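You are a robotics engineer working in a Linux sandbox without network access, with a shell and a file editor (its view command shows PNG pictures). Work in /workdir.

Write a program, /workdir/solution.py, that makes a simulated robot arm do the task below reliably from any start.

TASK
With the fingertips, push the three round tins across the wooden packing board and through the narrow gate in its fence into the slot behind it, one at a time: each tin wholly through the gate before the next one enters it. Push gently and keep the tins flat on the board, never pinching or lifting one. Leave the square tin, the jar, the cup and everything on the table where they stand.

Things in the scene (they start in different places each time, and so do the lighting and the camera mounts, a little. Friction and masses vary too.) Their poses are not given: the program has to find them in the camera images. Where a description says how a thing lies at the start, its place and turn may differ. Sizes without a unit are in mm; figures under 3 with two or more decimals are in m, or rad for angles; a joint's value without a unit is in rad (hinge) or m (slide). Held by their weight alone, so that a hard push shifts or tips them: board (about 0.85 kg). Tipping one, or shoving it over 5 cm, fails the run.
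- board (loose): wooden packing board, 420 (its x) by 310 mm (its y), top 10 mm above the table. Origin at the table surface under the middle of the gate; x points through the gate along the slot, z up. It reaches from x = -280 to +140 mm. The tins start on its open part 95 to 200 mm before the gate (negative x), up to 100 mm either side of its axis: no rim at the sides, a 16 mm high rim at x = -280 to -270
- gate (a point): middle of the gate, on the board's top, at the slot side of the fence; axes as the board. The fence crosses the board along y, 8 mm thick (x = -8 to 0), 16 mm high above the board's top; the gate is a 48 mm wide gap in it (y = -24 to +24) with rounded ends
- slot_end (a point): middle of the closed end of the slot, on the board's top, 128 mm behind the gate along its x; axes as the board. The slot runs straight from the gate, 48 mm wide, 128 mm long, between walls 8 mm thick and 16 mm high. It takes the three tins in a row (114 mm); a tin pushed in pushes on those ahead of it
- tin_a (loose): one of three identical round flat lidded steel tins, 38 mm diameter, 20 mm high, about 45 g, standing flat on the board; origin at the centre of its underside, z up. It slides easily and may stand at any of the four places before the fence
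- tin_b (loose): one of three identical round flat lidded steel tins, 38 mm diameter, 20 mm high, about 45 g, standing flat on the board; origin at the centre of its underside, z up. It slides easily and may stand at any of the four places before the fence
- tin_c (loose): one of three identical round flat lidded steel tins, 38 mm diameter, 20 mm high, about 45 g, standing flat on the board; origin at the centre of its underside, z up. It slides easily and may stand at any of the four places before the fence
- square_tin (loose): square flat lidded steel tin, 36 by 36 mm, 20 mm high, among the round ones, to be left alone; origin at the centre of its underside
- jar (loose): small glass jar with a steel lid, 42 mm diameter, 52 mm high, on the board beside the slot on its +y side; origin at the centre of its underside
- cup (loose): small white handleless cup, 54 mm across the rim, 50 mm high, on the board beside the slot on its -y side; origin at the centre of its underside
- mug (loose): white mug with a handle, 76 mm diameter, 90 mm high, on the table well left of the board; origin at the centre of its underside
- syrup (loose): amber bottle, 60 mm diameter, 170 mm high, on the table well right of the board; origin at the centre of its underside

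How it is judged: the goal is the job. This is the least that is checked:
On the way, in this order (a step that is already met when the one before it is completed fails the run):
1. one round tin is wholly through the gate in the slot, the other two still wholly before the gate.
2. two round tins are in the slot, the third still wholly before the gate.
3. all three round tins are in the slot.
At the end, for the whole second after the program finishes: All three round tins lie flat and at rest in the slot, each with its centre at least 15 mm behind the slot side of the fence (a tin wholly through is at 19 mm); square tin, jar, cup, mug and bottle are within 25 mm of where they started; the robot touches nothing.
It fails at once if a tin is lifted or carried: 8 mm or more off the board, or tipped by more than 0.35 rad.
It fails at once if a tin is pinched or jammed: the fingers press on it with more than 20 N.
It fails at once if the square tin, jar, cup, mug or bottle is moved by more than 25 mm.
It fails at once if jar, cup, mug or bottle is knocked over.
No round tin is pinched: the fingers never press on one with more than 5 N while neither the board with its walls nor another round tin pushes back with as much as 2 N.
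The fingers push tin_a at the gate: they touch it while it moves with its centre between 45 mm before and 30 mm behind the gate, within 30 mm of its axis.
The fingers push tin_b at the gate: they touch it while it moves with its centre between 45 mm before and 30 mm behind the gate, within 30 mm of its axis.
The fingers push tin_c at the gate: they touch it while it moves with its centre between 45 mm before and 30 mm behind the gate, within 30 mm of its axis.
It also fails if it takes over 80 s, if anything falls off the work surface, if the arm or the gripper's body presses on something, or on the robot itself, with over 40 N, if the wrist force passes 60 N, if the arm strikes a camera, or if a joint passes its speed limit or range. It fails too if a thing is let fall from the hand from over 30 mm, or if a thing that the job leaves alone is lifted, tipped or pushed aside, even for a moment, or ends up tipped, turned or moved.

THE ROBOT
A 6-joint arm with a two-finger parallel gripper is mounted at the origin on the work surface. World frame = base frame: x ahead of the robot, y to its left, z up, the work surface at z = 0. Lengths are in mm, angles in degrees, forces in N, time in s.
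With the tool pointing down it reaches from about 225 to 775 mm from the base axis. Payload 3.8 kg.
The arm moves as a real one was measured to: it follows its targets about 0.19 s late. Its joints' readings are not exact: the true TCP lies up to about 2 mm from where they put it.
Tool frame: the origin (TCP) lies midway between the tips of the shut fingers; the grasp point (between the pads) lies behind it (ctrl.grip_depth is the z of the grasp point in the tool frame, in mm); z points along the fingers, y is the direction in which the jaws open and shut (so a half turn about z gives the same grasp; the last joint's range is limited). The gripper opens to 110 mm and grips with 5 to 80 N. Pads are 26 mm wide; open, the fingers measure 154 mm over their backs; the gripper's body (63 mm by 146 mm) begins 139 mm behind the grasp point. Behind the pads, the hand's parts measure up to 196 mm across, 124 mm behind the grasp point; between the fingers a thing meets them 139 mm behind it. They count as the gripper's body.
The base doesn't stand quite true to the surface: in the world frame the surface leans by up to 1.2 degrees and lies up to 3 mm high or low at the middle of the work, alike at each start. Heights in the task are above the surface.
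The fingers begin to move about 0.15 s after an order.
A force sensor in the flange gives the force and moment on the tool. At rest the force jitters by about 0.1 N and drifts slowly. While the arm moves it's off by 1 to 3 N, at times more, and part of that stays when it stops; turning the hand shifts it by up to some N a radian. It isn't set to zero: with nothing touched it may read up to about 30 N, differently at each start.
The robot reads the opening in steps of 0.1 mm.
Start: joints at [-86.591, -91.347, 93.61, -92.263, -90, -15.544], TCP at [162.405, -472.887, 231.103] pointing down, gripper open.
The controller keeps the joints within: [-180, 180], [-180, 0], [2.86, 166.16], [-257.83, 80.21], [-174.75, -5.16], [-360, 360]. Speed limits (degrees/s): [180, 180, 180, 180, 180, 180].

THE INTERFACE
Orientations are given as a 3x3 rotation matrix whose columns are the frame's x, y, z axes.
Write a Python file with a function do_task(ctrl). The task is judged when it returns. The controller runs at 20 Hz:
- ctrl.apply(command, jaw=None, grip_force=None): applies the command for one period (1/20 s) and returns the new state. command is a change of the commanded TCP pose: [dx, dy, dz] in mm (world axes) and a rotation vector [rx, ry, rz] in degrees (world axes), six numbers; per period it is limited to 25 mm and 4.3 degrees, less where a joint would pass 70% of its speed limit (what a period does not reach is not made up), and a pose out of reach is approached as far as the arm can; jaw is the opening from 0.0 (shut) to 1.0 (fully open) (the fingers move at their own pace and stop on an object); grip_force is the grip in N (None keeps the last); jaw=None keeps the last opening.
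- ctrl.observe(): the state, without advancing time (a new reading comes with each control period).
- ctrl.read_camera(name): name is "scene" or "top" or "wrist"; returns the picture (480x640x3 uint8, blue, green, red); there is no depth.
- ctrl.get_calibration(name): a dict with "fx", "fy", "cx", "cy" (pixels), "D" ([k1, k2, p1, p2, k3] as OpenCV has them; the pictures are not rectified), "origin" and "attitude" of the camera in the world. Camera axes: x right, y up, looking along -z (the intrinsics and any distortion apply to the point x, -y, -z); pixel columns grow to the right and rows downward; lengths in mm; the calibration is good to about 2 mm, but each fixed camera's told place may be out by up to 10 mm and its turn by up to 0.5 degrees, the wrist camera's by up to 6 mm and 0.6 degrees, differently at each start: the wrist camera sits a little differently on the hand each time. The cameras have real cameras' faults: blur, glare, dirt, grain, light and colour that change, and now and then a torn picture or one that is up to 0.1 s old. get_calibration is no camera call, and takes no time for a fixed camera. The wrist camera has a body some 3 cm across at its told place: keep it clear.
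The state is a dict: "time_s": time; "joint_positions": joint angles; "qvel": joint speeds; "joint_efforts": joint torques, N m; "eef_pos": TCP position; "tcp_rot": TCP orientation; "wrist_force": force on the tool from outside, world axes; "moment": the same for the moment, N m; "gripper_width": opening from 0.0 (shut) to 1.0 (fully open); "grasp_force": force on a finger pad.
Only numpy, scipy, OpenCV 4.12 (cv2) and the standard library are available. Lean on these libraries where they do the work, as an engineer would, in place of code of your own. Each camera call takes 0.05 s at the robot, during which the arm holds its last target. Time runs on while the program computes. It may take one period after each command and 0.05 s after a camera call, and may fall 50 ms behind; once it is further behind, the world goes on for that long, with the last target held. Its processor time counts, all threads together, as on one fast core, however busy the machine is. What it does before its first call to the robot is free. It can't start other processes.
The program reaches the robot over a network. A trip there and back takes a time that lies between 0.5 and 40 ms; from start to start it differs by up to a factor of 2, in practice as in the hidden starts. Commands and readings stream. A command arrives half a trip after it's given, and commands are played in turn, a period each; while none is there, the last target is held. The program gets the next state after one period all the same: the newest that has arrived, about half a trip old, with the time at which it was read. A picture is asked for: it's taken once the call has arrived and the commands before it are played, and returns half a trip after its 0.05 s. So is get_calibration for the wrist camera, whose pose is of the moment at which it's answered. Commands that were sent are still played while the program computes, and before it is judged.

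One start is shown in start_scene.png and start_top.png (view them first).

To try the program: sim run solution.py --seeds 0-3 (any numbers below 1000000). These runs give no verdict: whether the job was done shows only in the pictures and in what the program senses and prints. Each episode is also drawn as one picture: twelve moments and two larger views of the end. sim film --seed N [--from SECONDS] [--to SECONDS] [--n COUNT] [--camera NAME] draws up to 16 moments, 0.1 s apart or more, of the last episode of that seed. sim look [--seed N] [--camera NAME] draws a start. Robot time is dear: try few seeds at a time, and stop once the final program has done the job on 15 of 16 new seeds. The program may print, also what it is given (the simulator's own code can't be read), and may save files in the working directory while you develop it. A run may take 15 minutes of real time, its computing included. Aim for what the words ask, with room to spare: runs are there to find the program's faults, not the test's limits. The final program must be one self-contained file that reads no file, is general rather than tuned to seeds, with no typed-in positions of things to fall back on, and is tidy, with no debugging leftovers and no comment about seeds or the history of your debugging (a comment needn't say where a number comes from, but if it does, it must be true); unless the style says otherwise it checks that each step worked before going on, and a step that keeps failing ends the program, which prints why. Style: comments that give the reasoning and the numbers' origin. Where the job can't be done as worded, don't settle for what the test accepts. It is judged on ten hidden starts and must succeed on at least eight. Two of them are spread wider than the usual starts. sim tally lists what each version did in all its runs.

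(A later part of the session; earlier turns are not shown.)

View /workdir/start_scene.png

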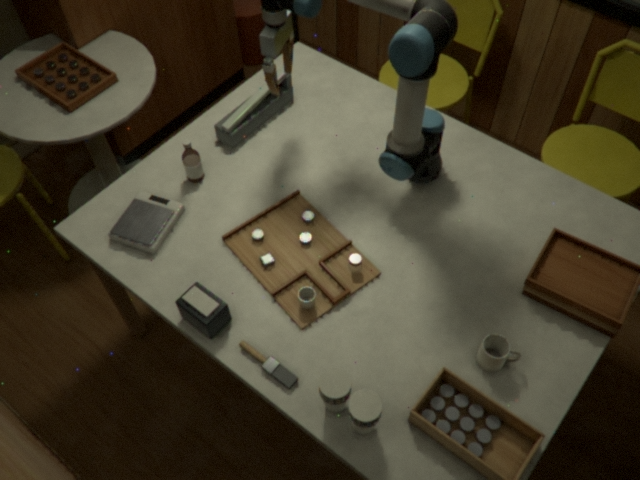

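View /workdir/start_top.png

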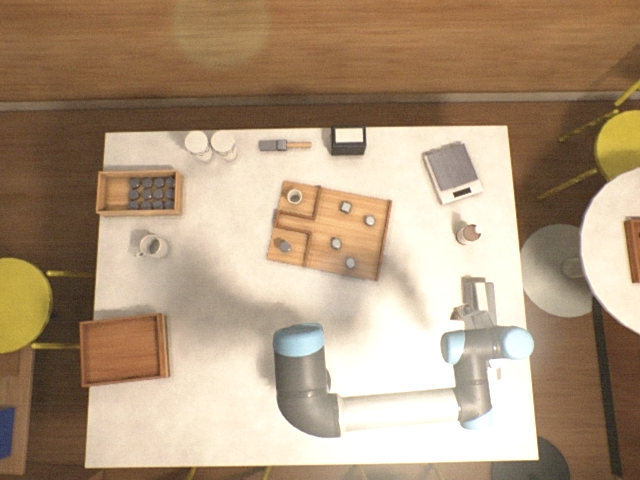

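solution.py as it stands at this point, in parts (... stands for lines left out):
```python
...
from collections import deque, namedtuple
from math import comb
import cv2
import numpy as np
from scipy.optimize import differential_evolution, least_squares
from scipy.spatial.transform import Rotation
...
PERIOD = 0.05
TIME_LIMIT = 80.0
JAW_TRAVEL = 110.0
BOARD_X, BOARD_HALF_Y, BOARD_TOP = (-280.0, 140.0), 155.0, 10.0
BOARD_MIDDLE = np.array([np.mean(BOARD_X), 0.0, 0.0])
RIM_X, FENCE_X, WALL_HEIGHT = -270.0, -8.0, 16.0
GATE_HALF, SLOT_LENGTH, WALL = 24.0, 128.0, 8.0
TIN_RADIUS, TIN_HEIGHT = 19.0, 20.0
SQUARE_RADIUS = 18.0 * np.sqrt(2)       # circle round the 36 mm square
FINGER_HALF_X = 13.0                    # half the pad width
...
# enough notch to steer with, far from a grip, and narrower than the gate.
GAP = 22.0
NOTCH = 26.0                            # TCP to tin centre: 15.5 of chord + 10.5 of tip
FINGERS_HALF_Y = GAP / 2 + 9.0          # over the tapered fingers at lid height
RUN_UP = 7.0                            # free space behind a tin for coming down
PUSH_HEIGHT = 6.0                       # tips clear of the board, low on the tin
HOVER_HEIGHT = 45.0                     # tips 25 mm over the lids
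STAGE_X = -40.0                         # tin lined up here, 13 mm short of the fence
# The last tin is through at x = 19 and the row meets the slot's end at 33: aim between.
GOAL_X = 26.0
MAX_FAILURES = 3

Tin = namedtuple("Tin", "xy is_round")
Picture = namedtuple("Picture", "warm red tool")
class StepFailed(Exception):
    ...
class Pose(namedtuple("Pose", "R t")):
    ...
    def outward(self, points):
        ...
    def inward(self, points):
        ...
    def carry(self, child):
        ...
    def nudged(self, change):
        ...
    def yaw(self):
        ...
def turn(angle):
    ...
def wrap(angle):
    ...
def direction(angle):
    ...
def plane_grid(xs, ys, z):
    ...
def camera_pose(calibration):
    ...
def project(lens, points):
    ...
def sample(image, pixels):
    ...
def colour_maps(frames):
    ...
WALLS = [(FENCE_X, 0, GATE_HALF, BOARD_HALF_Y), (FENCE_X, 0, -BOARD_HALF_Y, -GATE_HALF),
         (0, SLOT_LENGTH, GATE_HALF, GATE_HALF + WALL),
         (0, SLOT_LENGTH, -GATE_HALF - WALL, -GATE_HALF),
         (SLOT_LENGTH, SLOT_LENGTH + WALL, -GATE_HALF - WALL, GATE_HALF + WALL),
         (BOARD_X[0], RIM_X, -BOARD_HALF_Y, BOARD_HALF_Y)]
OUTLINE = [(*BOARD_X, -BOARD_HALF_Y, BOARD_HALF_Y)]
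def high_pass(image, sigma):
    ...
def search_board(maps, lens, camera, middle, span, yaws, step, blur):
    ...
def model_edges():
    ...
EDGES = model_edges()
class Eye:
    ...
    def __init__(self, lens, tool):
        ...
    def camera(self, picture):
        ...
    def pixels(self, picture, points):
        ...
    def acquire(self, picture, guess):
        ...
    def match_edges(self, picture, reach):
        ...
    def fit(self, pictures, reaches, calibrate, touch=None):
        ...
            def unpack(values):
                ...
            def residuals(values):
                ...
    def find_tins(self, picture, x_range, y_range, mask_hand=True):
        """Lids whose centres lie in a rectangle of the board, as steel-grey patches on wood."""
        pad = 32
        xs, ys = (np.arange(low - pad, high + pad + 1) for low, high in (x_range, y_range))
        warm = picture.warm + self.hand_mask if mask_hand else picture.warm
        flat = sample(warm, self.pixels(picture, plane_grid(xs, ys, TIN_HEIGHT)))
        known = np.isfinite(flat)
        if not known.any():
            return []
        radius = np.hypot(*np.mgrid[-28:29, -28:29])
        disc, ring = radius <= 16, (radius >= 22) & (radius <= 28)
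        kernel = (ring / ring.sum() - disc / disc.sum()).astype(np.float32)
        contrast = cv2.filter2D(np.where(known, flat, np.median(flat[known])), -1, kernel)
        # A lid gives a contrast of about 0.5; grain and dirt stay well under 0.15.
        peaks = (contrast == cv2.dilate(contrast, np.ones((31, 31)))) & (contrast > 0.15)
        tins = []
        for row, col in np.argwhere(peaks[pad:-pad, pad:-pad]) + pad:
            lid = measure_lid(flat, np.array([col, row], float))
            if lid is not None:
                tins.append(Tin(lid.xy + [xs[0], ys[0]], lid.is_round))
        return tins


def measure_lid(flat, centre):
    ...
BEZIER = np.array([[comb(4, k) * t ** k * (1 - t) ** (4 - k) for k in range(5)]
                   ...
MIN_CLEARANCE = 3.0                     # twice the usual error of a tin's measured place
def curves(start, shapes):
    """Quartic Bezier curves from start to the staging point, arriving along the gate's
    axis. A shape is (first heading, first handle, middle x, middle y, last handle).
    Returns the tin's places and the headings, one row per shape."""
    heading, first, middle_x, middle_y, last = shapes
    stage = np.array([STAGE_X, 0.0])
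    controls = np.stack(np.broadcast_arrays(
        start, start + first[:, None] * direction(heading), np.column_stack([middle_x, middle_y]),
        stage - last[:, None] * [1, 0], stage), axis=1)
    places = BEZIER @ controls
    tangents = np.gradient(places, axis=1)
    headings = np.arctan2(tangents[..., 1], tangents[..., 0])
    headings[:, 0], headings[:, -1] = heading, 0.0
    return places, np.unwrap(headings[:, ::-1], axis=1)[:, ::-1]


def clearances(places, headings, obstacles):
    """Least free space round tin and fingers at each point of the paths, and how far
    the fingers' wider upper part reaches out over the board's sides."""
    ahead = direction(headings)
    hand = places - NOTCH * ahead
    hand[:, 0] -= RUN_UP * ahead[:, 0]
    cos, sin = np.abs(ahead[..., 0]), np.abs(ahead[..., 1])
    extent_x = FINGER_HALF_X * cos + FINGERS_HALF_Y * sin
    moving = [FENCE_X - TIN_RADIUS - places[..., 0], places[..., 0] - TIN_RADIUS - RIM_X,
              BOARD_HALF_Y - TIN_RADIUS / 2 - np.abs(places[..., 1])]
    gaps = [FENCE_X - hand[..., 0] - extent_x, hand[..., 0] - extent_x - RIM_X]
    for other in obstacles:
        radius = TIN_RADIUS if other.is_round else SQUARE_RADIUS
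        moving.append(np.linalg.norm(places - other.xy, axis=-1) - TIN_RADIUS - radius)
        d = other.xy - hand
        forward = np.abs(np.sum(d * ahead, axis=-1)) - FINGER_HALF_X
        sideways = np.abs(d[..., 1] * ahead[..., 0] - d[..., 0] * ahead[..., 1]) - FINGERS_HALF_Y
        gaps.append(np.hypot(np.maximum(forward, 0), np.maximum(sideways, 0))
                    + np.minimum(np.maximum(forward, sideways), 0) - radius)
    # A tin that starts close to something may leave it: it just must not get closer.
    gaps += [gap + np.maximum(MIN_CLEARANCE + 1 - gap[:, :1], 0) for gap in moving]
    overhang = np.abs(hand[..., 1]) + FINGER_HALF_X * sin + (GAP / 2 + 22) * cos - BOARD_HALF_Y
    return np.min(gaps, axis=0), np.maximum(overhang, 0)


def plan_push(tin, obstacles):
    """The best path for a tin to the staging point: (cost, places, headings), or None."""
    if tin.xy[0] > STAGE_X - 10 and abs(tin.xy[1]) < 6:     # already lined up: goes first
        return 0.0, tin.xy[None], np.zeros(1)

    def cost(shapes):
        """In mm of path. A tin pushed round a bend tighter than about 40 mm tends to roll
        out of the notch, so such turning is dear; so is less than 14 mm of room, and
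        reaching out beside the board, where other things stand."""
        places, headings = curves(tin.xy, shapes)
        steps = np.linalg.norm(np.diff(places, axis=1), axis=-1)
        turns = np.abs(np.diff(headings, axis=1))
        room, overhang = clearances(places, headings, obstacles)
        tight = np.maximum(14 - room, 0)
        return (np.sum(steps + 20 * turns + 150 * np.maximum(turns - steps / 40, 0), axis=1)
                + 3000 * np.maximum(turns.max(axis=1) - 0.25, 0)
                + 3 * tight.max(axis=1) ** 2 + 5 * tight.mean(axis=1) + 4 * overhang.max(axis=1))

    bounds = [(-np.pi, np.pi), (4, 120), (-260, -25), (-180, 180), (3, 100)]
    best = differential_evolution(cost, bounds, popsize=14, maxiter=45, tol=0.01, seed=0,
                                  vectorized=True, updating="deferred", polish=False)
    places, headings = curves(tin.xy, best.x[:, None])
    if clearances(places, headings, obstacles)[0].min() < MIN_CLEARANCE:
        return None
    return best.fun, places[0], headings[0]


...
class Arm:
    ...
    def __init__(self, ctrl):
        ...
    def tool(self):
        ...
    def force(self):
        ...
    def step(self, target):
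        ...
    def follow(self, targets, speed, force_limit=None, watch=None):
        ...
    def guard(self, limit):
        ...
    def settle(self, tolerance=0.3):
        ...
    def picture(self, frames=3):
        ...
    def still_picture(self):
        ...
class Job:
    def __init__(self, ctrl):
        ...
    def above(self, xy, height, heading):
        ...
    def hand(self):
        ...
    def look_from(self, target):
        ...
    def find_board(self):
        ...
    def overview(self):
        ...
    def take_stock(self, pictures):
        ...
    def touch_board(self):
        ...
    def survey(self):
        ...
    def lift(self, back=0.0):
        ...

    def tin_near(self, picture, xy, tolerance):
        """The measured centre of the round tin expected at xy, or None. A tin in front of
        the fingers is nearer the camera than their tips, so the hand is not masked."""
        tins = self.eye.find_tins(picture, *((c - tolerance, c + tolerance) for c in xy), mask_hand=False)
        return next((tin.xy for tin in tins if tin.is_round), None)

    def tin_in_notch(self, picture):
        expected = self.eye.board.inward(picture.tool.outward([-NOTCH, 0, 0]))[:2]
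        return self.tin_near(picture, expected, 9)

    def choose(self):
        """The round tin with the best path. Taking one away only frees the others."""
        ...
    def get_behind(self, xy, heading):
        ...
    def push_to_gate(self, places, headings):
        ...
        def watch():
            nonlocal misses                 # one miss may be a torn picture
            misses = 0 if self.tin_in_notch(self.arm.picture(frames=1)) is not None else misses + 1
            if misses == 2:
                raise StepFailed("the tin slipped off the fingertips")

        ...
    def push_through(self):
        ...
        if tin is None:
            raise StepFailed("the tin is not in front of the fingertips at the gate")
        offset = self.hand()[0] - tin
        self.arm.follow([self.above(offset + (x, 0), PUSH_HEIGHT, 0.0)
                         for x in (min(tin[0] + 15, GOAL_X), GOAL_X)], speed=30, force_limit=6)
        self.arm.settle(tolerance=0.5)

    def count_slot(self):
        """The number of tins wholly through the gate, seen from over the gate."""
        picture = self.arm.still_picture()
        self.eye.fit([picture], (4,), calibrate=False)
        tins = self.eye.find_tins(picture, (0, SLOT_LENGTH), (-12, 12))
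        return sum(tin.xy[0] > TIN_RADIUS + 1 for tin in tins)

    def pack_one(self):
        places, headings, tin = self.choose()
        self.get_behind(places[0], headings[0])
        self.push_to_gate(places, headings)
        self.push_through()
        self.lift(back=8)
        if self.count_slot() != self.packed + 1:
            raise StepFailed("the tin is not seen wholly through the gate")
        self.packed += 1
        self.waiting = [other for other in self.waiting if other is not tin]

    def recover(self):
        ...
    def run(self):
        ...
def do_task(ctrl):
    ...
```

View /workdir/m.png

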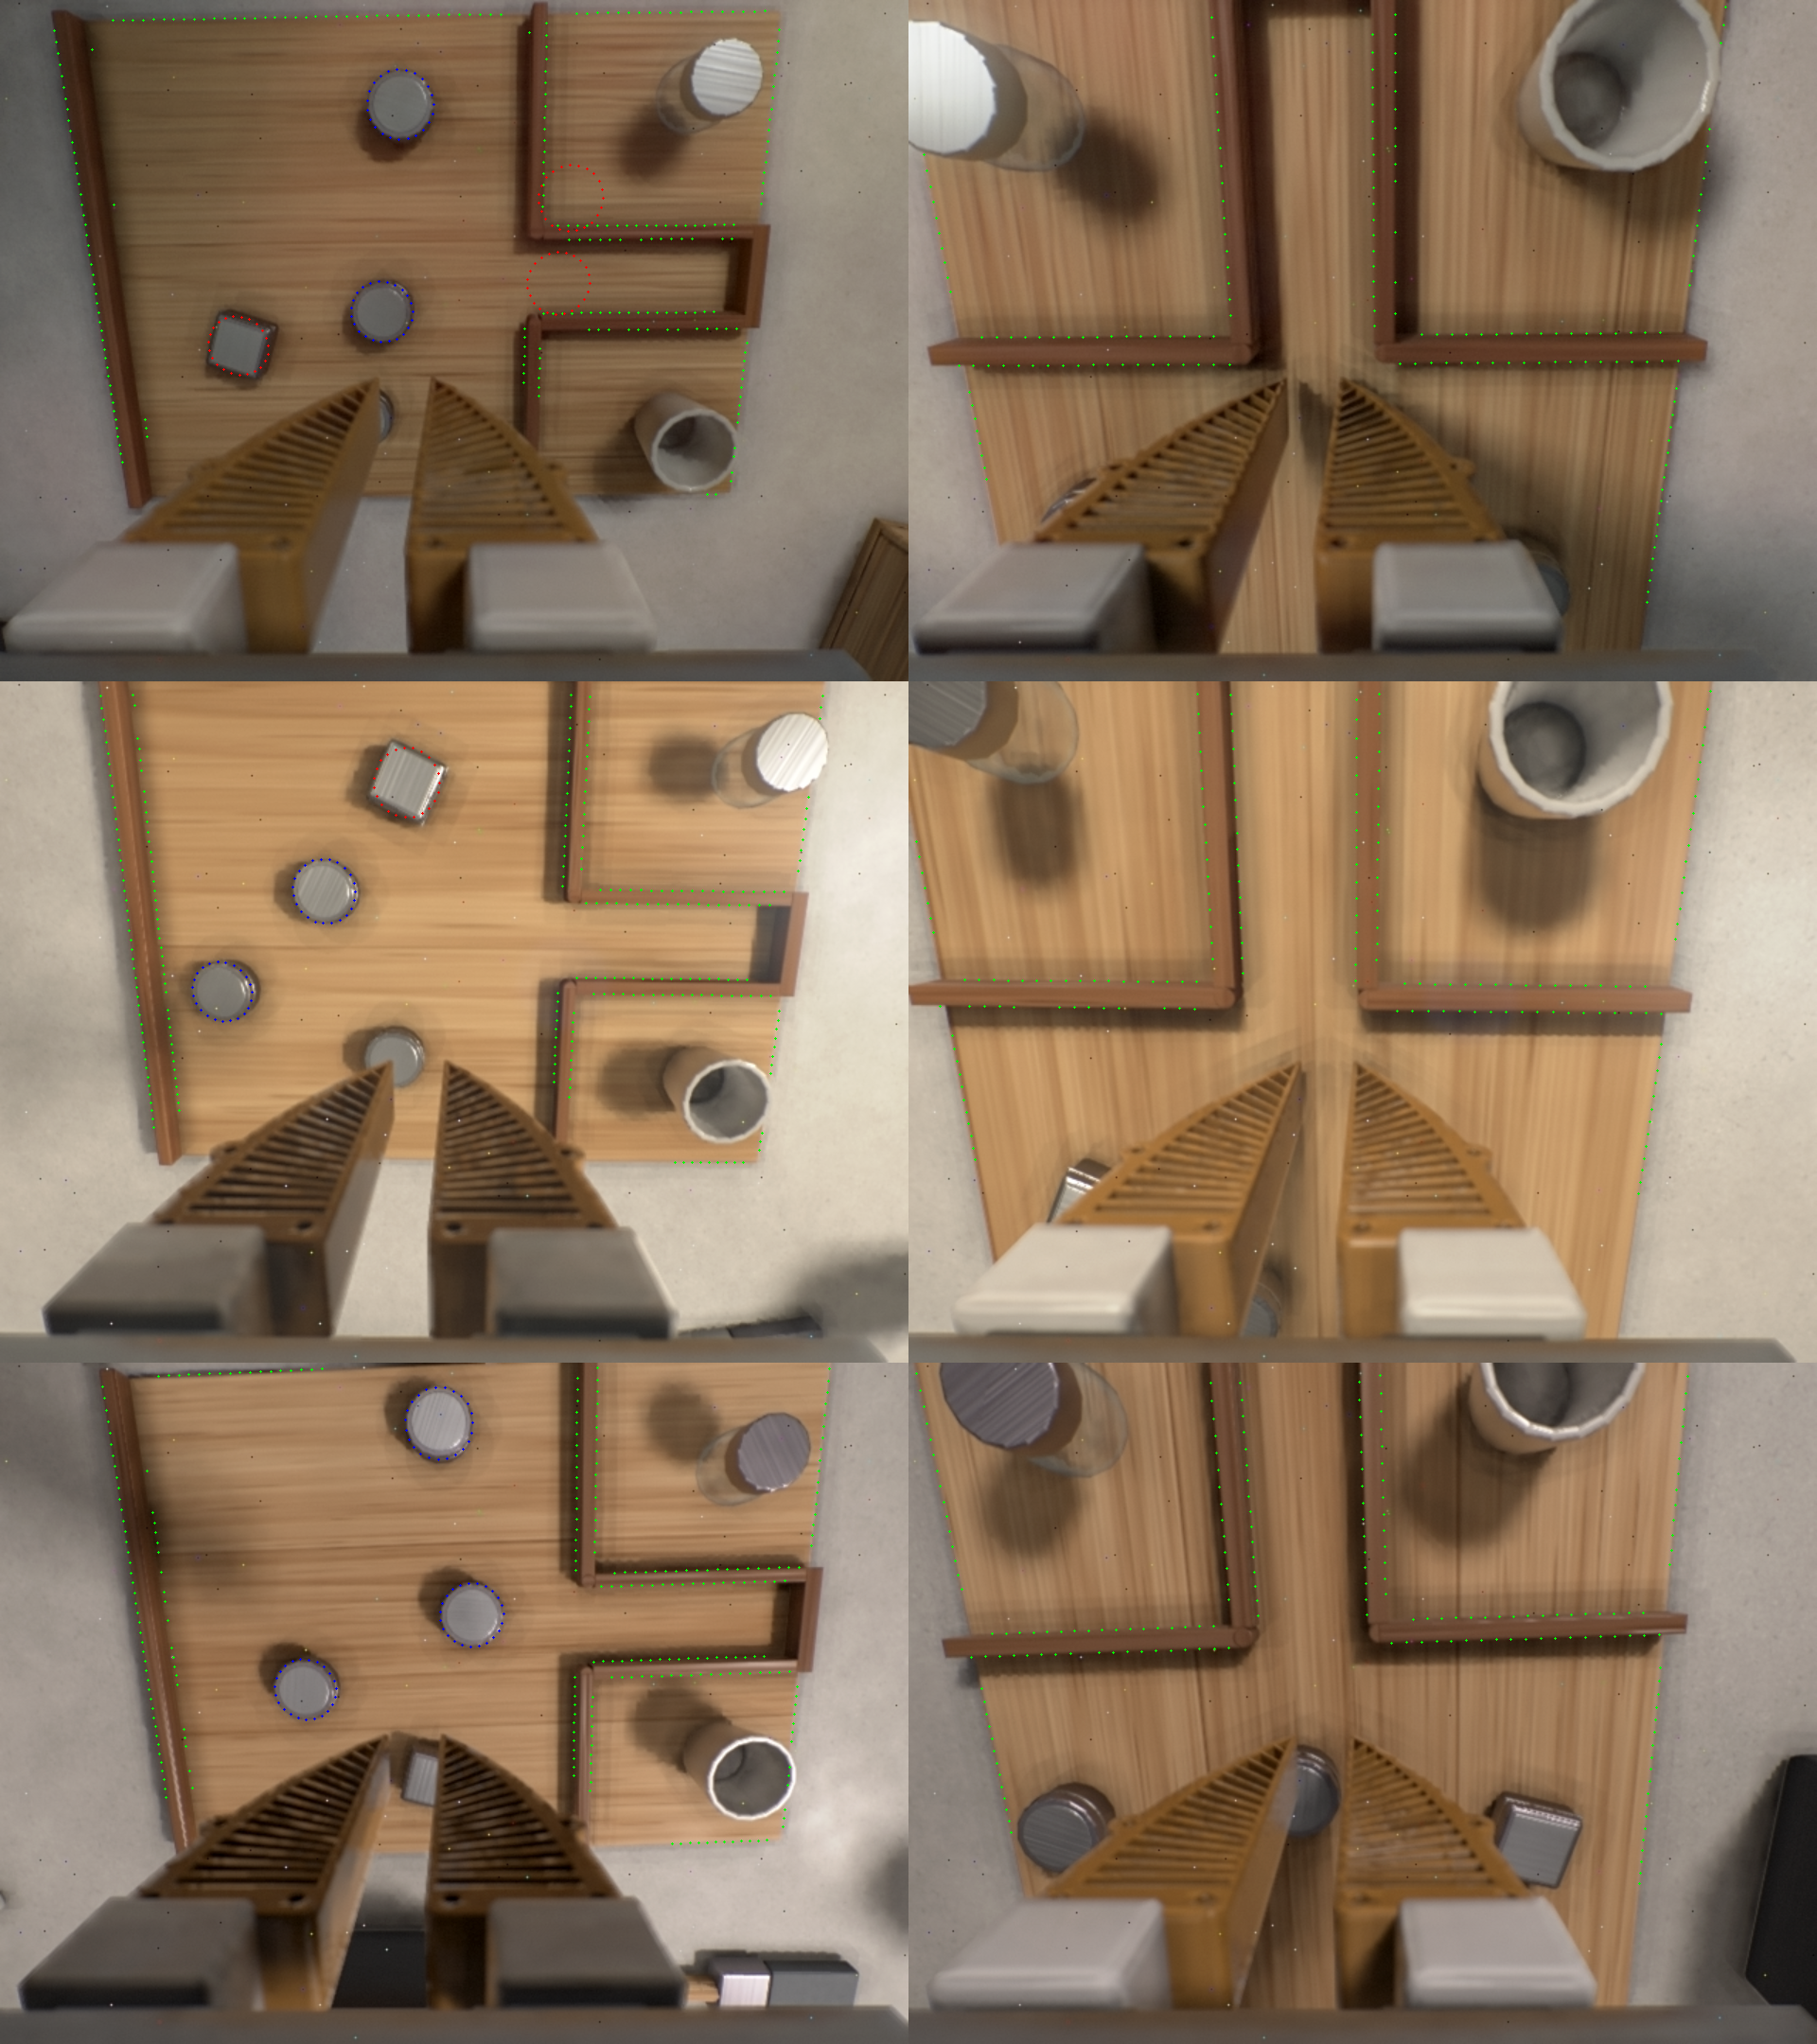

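```bash
cd /workdir; python3 - <<'E'
s=open('solution.py').read()
s=s.replace('''        radius = np.hypot(*np.mgrid[-28:29, -28:29])
''','''        # Walls and shadows are warmer still than the board. Capped at the board's own
        # level, they cannot make the bare wood between them look like a lid.
        whole_board = plane_grid(np.arange(*BOARD_X, 8), np.arange(-140, 141, 8), 0.0)
        wood = np.nanmedian(sample(picture.warm + self.hand_mask, self.pixels(picture, whole_board)))
        flat = np.minimum(flat, wood)
        radius = np.hypot(*np.mgrid[-28:29, -28:29])
''')
s=s.replace('''        known = np.isfinite(flat)
        if not known.any():
            return []
''','')
s=s.replace("np.where(known, flat, np.median(flat[known]))","np.nan_to_num(flat, nan=wood)")
s=s.replace("self.eye.find_tins(picture, (0, SLOT_LENGTH), (-12, 12))","self.eye.find_tins(picture, (0, SLOT_LENGTH), (-12, 12), mask_hand=False)")
open('solution.py','w').write(s)
E
python3 t3.py | grep -E '^[0-6] 0.* \[\(' | cut -c1-220
cat > t4.py <<'E'
from solution import *
import time
rng=np.random.default_rng(1); T=[]; fails=0; tm=[]; mc=[]
for k in range(60):
    while True:
        sq=np.array([[-115,85],[-115,-85],[-190,35],[-190,-35]][rng.integers(4)])+rng.uniform(-15,15,2)
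        pts=[sq]+[np.array([rng.uniform(-228,-55),rng.uniform(-128,128)]) for _ in range(3)]
        if min(np.linalg.norm(a-b) for i,a in enumerate(pts) for b in pts[:i])>62: break
    J=Job.__new__(Job); J.waiting=[Tin(p,i>0) for i,p in enumerate(pts)]
    im=np.full((330,320,3),255,np.uint8); px=lambda p:(int(p[0]+290),int(165-p[1]))
    cv2.rectangle(im,px((-270,155)),px((-8,-155)),(0,0,0))
    for t in J.waiting: cv2.circle(im,px(t.xy),19 if t.is_round else 25,(90,90,90) if t.is_round else (0,0,255),2)
    t0=time.time(); txt=''
    for i,c in enumerate([(255,0,0),(0,160,0),(200,0,200)]):
        try: P,H,tin=J.choose()
        except StepFailed: fails+=1; txt+='FAIL'; break
        J.waiting=[o for o in J.waiting if o is not tin]
        r,o=clearances(P[None],H[None],J.waiting); mc.append(r.min())
        R=np.min(np.linalg.norm(np.diff(P,axis=0),axis=1)/(abs(np.diff(H))+1e-9)) if len(P)>1 else 0
        txt+=f'{r.min():.0f}/R{min(R,999):.0f} '
        cv2.polylines(im,[np.array([px(p) for p in P])],False,c,2)
        cv2.polylines(im,[np.array([px(p) for p in P-NOTCH*direction(H)])],False,c,1)
    tm.append(time.time()-t0); cv2.putText(im,txt,(22,24),0,.5,(0,0,0)); T.append(im)
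print(fails,np.mean(tm),np.percentile(mc,[0,5,20,50]))
cv2.imwrite('m.png',np.vstack([np.hstack(T[i:i+6]) for i in range(0,24,6)]))
E
python3 t4.py
```

View /workdir/m.png

```text
0 0.72 [-0.19  0.15  0.  ] [(array([-114.4 ,  -89.24]), 1), (array([-190.49,  -39.53]), 0), (array([-98.76, -18.6 ]), 1)] 0.034
1 0.68 [-0.15  0.17  0.  ] [(array([-114.62,  -89.22]), 1), (array([-98.86, -18.92]), 1), (array([-83.89, 101.54]), 1)] 0.031
2 0.69 [-0.11 -0.09 -0.  ] [(array([-190.29,  -39.79]), 0), (array([-98.54, -18.92]), 1), (array([-83.4 , 101.48]), 1)] 0.027
3 0.94 [ 3.08 -0.33  0.  ] [(array([-114.32,  -89.57]), 1), (array([-98.64, -19.01]), 1), (array([-83.49, 101.45]), 1)] 0.034
4 0.74 [ 0.51 -0.04 -0.  ] [(array([-83.39, 101.35]), 1)] 0.022
0 0.92 [-0.03 -0.   -0.  ] [(array([-114.93,  -75.45]), 1), (array([-222.41,  -32.35]), 1), (array([-154.88,   29.23]), 1)] 0.025
1 0.92 [ 0.08  0.1  -0.  ] [(array([-114.79,  -75.34]), 1), (array([-154.65,   28.89]), 1), (array([-104.61,   91.77]), 0)] 0.027
2 0.77 [-0.04 -0.    0.  ] [(array([-222.4 ,  -32.21]), 1), (array([-154.48,   29.83]), 1), (array([-103.83,   91.59]), 0)] 0.026
0 0.82 [-0.1   0.22  0.  ] [(array([-102.42,  -95.01]), 0), (array([-179.29,  -32.92]), 1), (array([-74.97,   9.44]), 1)] 0.03
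1 0.86 [0.22 0.25 0.  ] [(array([-102.51,  -95.23]), 0), (array([-179.3 ,  -32.91]), 1), (array([-74.98,   9.22]), 1), (array([-90.35, 117.39]), 1)] 0.033
2 0.77 [-0.26 -0.21  0.  ] [(array([-179.07,  -32.69]), 1), (array([-74.52,   9.59]), 1), (array([-89.88, 117.35]), 1)] 0.031
3 0.91 [-1.18 -0.19  0.  ] [(array([-102.36,  -95.45]), 0), (array([-179.04,  -33.16]), 1), (array([-74.74,   9.03]), 1), (array([-89.81, 117.33]), 1)] 0.033
4 0.93 [ 0.46 -0.08 -0.  ] [(array([-100.89,  -95.84]), 0), (array([-73.44,   9.09]), 1), (array([-89.32, 117.99]), 1)] 0.024
0 0.3474831263224284 [ 9.07190375 12.36547837 13.         13.        ]
```

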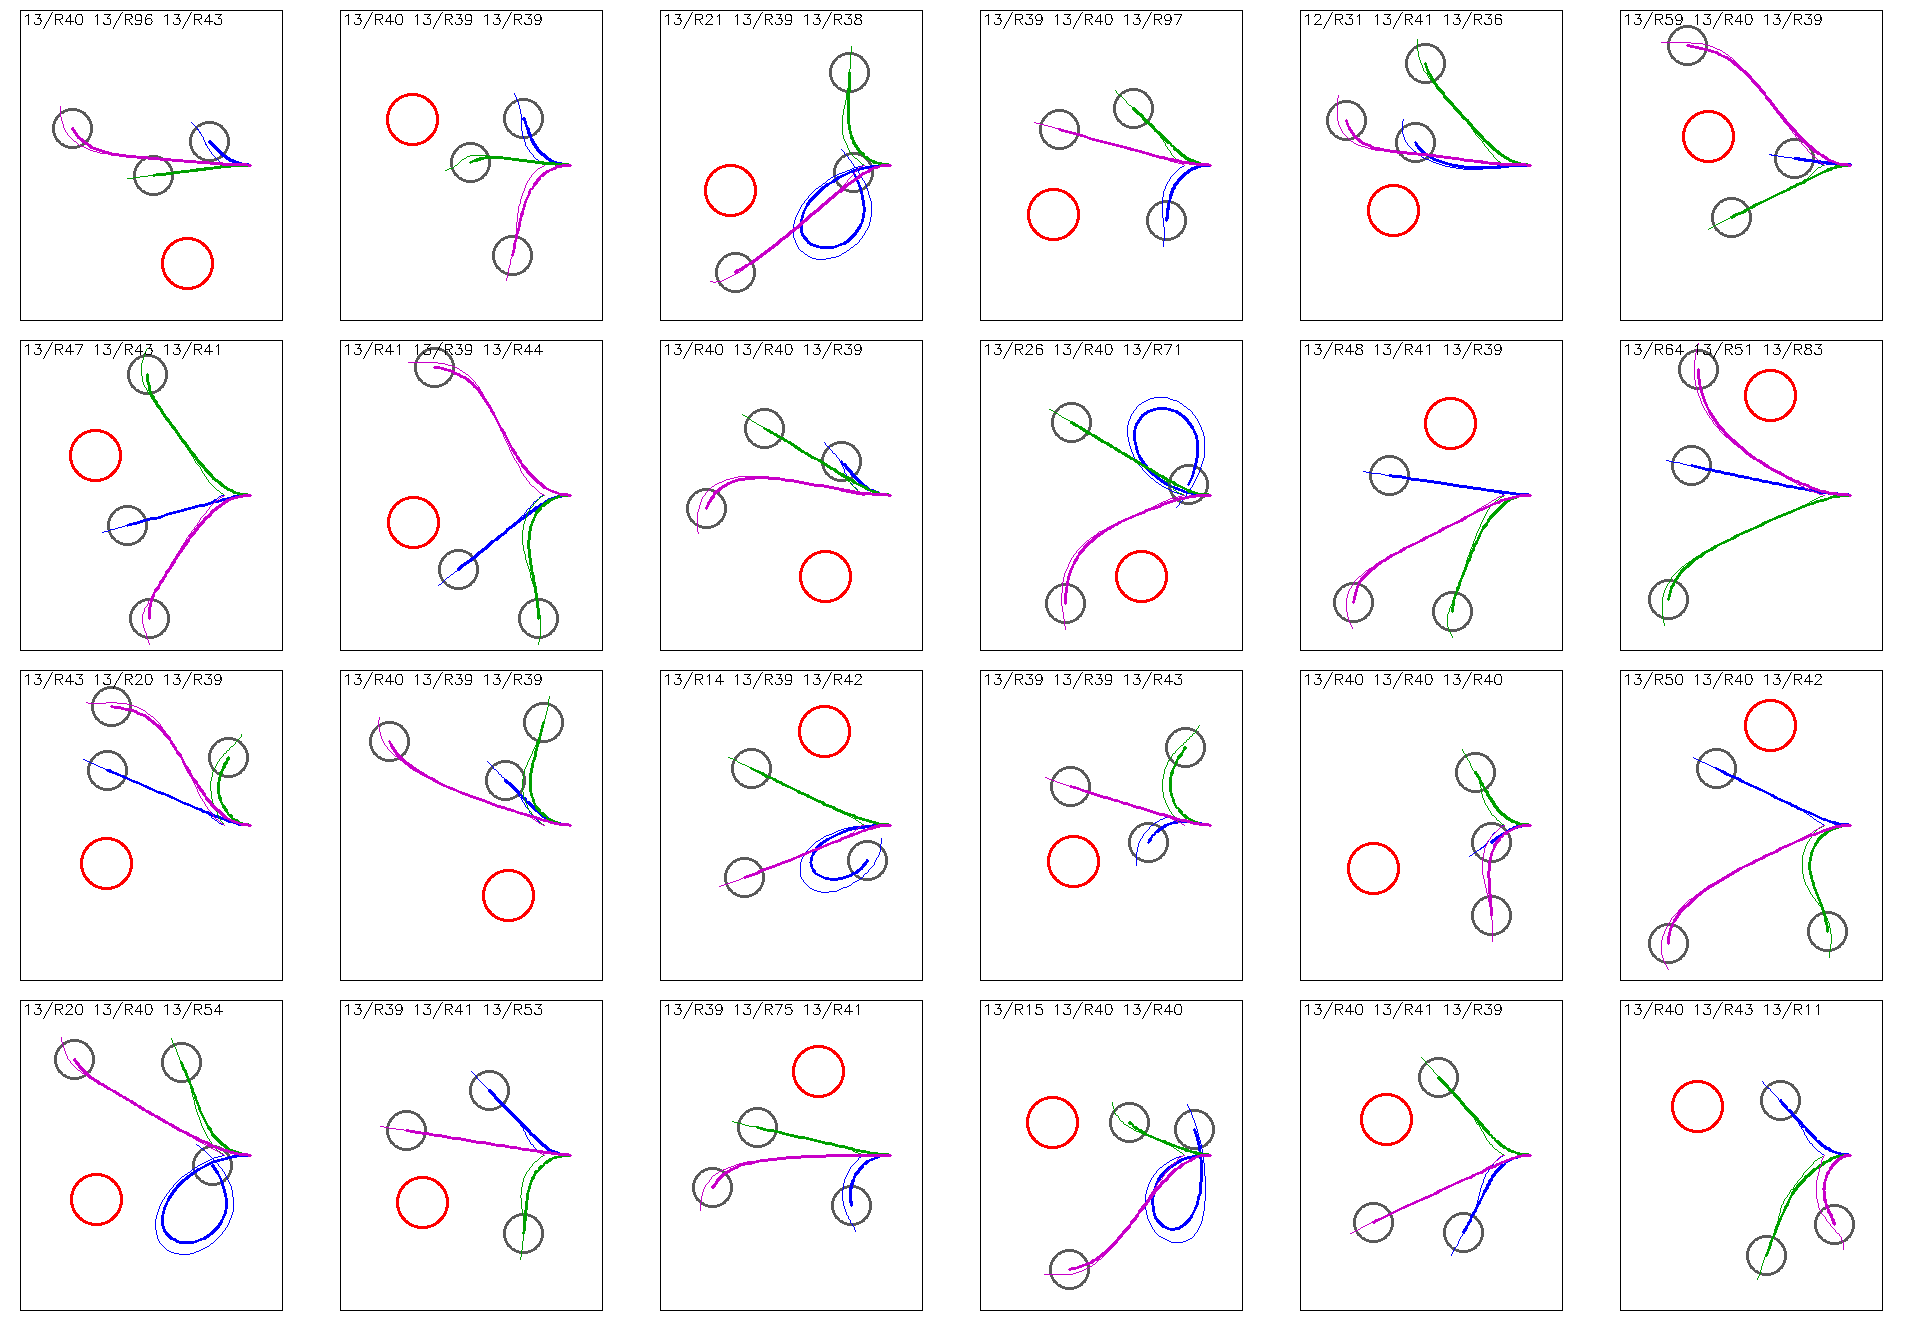

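```bash
cd /workdir; python3 - <<'E'
s=open('solution.py').read()
s=s.replace('''    axis. A shape is (first heading, first handle, middle x, middle y, last handle).
    Returns the tin's places and the headings, one row per shape."""
    heading, first, middle_x, middle_y, last = shapes
    stage = np.array([STAGE_X, 0.0])
    controls = np.stack(np.broadcast_arrays(
        start, start + first[:, None] * direction(heading), np.column_stack([middle_x, middle_y]),
        stage - last[:, None] * [1, 0], stage), axis=1)
''','''    axis. A shape is (first heading, first handle, the middle control point's x and y
    shift, last handle), lengths as shares of the distance to go. Returns the tin's
    places and the headings, one row per shape."""
    stage = np.array([STAGE_X, 0.0])
    heading = shapes[0]
    first, shift_x, shift_y, last = shapes[1:] * np.linalg.norm(stage - start)
    second, fourth = start + first[:, None] * direction(heading), stage - last[:, None] * [1, 0]
    third = (second + fourth) / 2 + np.column_stack([shift_x, shift_y])
    controls = np.stack(np.broadcast_arrays(start, second, third, fourth, stage), axis=1)
''')
s=s.replace("bounds = [(-np.pi, np.pi), (4, 120), (-260, -25), (-180, 180), (3, 100)]","bounds = [(-2.4, 2.4), (0.08, 0.6), (-0.6, 0.6), (-0.7, 0.7), (0.08, 0.5)]")
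s=s.replace("+ 3000 * np.maximum(turns.max(axis=1) - 0.25, 0)","+ 3000 * np.maximum(turns.max(axis=1) - 0.25, 0)     # no cusps\n                + 3000 * np.maximum(np.abs(headings).max(axis=1) - 2.4, 0)      # no loops")
s=s.replace('''    moving = [FENCE_X - TIN_RADIUS - places[..., 0], places[..., 0] - TIN_RADIUS - RIM_X,
''','''    to_fence = np.hypot(places[..., 0] - FENCE_X / 2,
                        np.maximum(GATE_HALF + WALL / 2 - np.abs(places[..., 1]), 0)) - WALL / 2
    moving = [to_fence - TIN_RADIUS, places[..., 0] - TIN_RADIUS - RIM_X,
''')
s=s.replace("STAGE_X = -40.0                         # tin lined up here, 13 mm short of the fence","STAGE_X = -33.0                         # tin lined up here, 18 mm clear of the gate's ends")
open('solution.py','w').write(s)
E
python3 t4.py
cat > hooks.py <<'E'

# ---- development hooks
import pickle
np.set_printoptions(precision=1,suppress=True,linewidth=170)
LOG={'pics':[],'st':[]}
def _wrap(cls,name,post):
    f=getattr(cls,name)
    def g(self,*a,**k):
        r=f(self,*a,**k); post(self,r,a,k); return r
    setattr(cls,name,g)
JOB=[]
def T(): return round(JOB[0].arm.state['time_s'],1)
_wrap(Job,'__init__',lambda s,r,a,k:JOB.append(s))
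_wrap(Arm,'step',lambda s,r,a,k:LOG['st'].append(np.r_[s.state['time_s'],s.tool.t,s.force,s.target]))
def _pic(self,frames=3):
    images=[self.ctrl.read_camera('wrist') for _ in range(frames)]
    e=JOB[0].eye
    LOG['pics'].append((T(),cv2.imencode('.png',np.sort(images,axis=0)[frames//2],[cv2.IMWRITE_PNG_COMPRESSION,0])[1] ,tuple(self.tool),frames,e.board and tuple(e.board),e.mount_error))
    return Picture(*colour_maps(images),self.tool)
Arm.picture=_pic
Q=[];W=[];F=[]
_wrap(Eye,'fit',lambda s,r,a,k:Q.append(round(float(r),2)))
_wrap(Job,'survey',lambda s,r,a,k:print(T(),'board',s.eye.board.t,round(np.degrees(s.board_yaw)),'mount',s.eye.mount_error[:3],np.degrees(s.eye.mount_error[3:]),[(t.xy,int(t.is_round)) for t in s.waiting].__repr__().replace('array','')))
def _n(s,r,a,k):
    e=s.eye.board.inward(a[0].tool.outward([-NOTCH,0,0]))[:2]; h=s.eye.board.yaw-(a[0].tool.yaw+np.pi)
    W.append([99,99] if r is None else (turn(h)@[*(r-e),0])[:2]); LOG['last']=r
_wrap(Job,'tin_in_notch',_n)
_g=Arm.guard
def _guard(s,l): F.append((l,np.linalg.norm(s.forces[-1]-s.forces[0]))); _g(s,l)
Arm.guard=_guard
_wrap(Job,'choose',lambda s,r,a,k:LOG.update(plan=f'from {r[0][0]} h {np.degrees(r[1][0]):.0f} room {clearances(r[0][None],r[1][None],[o for o in s.waiting if o is not r[2]])[0].min():.0f}'))
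def _c(s,r,a,k):
    w=np.array(W).reshape(-1,2)
    p=LOG['pics'][-1]; pic=Picture(*colour_maps([cv2.imdecode(p[1],1)]),Pose(*p[2]))
    print('  ',LOG['plan'],'| notch max',abs(w).max(0,initial=0),'last',w[-1:],'stage',LOG.get('last'),'F',[round(float(max([f for l,f in F if l==m],default=0)),1) for m in(8,6)],'slot',np.array([t.xy for t in s.eye.find_tins(pic,(0,128),(-12,12),False)]).ravel()); W.clear();F.clear()
_wrap(Job,'count_slot',_c)
_do=do_task
def do_task(ctrl):
    try: _do(ctrl)
    finally:
        j=JOB[0]; print('fits',Q); LOG['lens']=j.eye.lens; LOG['mount']=tuple(j.eye.told_mount)
        if j.eye.board is not None:
            p=LOG['pics'][-1]; print('board end',j.eye.board.t)
        pickle.dump(LOG,open('d/r_%d_%d.pkl'%tuple(LOG['pics'][0][2][1][:2]),'wb'))
E
cat solution.py hooks.py > dev.py; sim run dev.py --seeds 1-2
```

View /workdir/m.png

```text
0 0.3148950020472209 [ 9.09230387 13.00737566 13.79006373 17.31128874]
seed 1: ran (42.88 s, 0.67 s of it while the program computed)
  peaks (forces smoothed over 0.04 s; joint_speed as a share of its limit): {'wrist_N': 7.28, 'joint_speed': 0.52}
  printed:
    12.0 board [500.2 192.9  13.3] 103 mount [ 3.7 -2.2 -0.3] [ 0.1 -0.  -0.3] [(([-114.3,  -89.1]), 1), (([-190.3,  -39.6]), 0), (([-98.8, -18.8]), 1), (([-83.6, 101.6]), 1)]
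       from [-98.8 -18.8] h 19 room 17 | notch max [3.  0.6] last [[ 3.  -0.3]] stage [-30.2  -0.3] F [2.5, 2.3] slot [25.7  0.1]
    1 of 3 tins in the slot at 20.4 s
       from [-114.3  -89.1] h 58 room 17 | notch max [3.1 0.7] last [[ 3.1 -0.3]] stage [-30.1  -0.1] F [4.4, 2.9] slot [25.7 -0.  62.9 -0. ]
    2 of 3 tins in the slot at 30.7 s
       from [-83.6 101.6] h -83 room 17 | notch max [2.8 0.5] last [[ 2.6 -0.5]] stage [-30.6  -0.4] F [5.2, 3.3] slot [ 63.1  -0.3 101.   -0.2  25.6   0.2]
    3 of 3 tins in the slot at 41.4 s
    fits [0.55, 0.74, 0.73, 0.73, 0.73, 0.78, 0.71, 0.77, 0.76, 0.76]
    board end [500.  192.9  13.3]
seed 2: ran (44.98 s, 0.75 s of it while the program computed)
  peaks (forces smoothed over 0.04 s; joint_speed as a share of its limit): {'wrist_N': 7.22, 'joint_speed': 0.56}
  printed:
    11.3 board [548.1  39.9  12. ] 78 mount [-0.8 -3.6 -2.9] [ 0.  -0.3 -0.7] [(([-114.6,  -75.2]), 1), (([-222.1,  -32. ]), 1), (([-154.3,   29.8]), 1), (([-103.7,   92. ]), 0)]
       from [-154.3   29.8] h -16 room 17 | notch max [2.7 0.6] last [[ 2.7 -0.6]] stage [-30.7  -0.6] F [2.8, 1.4] slot [25.9  0.1]
    1 of 3 tins in the slot at 21.1 s
       from [-114.6  -75.2] h 54 room 17 | notch max [2.2 0.4] last [[ 2.2 -0.3]] stage [-31.2  -0.2] F [2.5, 2.4] slot [25.9  0.1 63.4  0.5]
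    2 of 3 tins in the slot at 31.2 s
       from [-222.1  -32. ] h 71 room 14 | notch max [2.5 0.6] last [[ 2.4 -0.6]] stage [-31.1  -0.5] F [3.0, 2.0] slot [ 25.9   0.3  62.7   0.1 102.    0.3]
    3 of 3 tins in the slot at 43.5 s
    fits [0.9, 0.9, 0.9, 0.89, 0.83, 0.88, 0.83, 0.89, 0.81, 0.89]
    board end [548.1  40.   12. ]
seed 1 drawn, picture: /workdir/pics/film_6_1.png
seed 2 drawn, picture: /workdir/pics/film_6_2.png
2 run
```

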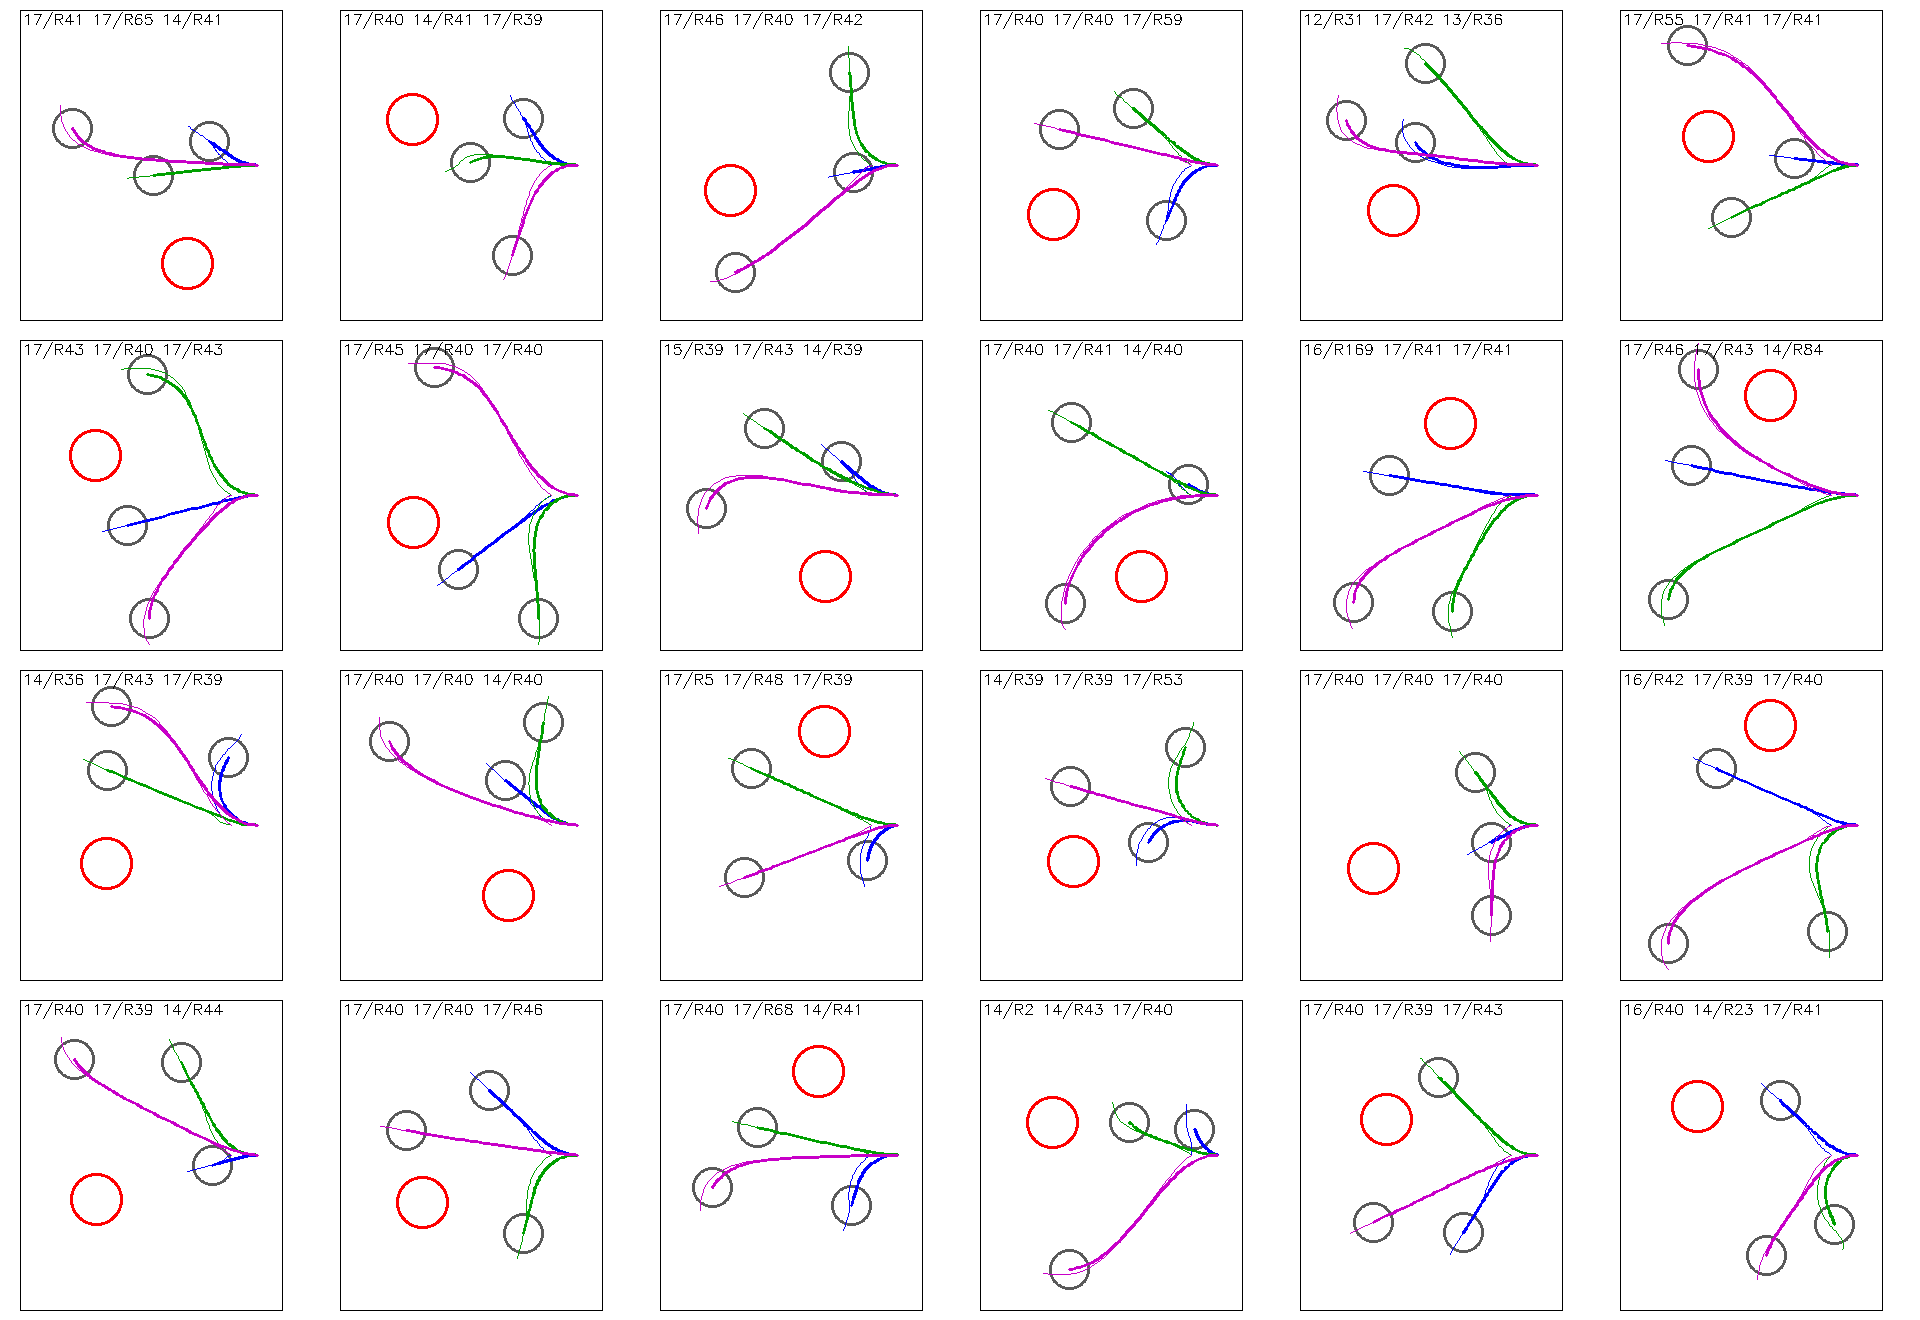

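View /workdir/pics/film_6_1.png

```bash
cd /workdir; sim film --seed 1 --from 34 --to 42 --n 12 --camera wrist; ls d
```

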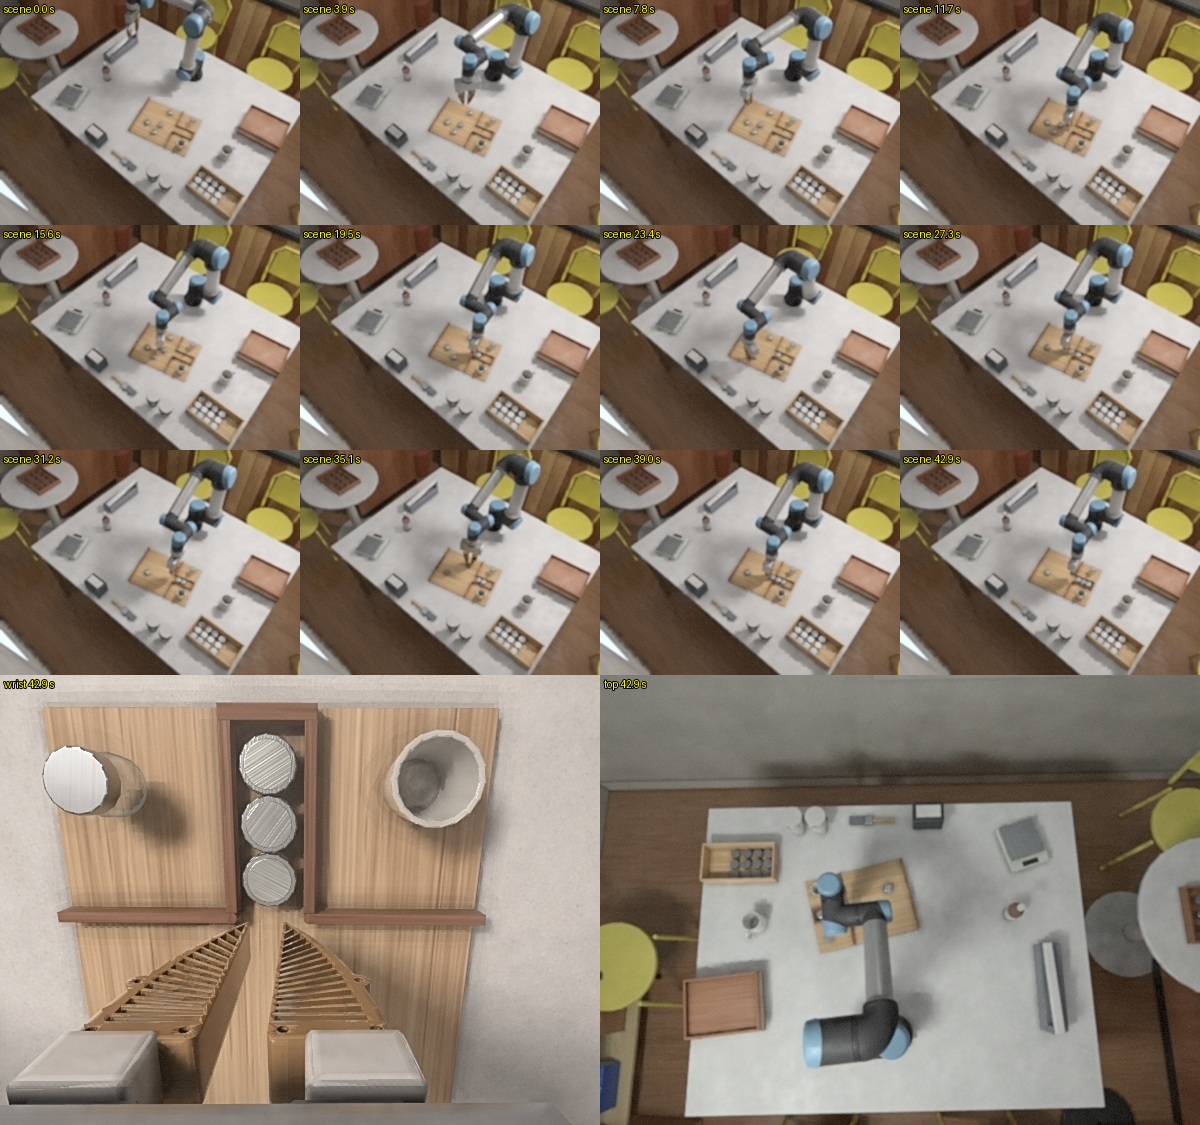

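```text
picture: /workdir/pics/part_0_1.png
p1_510_140.pkl
p1_545_-30.pkl
p1_625_-115.pkl
r_464_109.pkl
r_470_4.pkl
shut.png
shut_s.png
```

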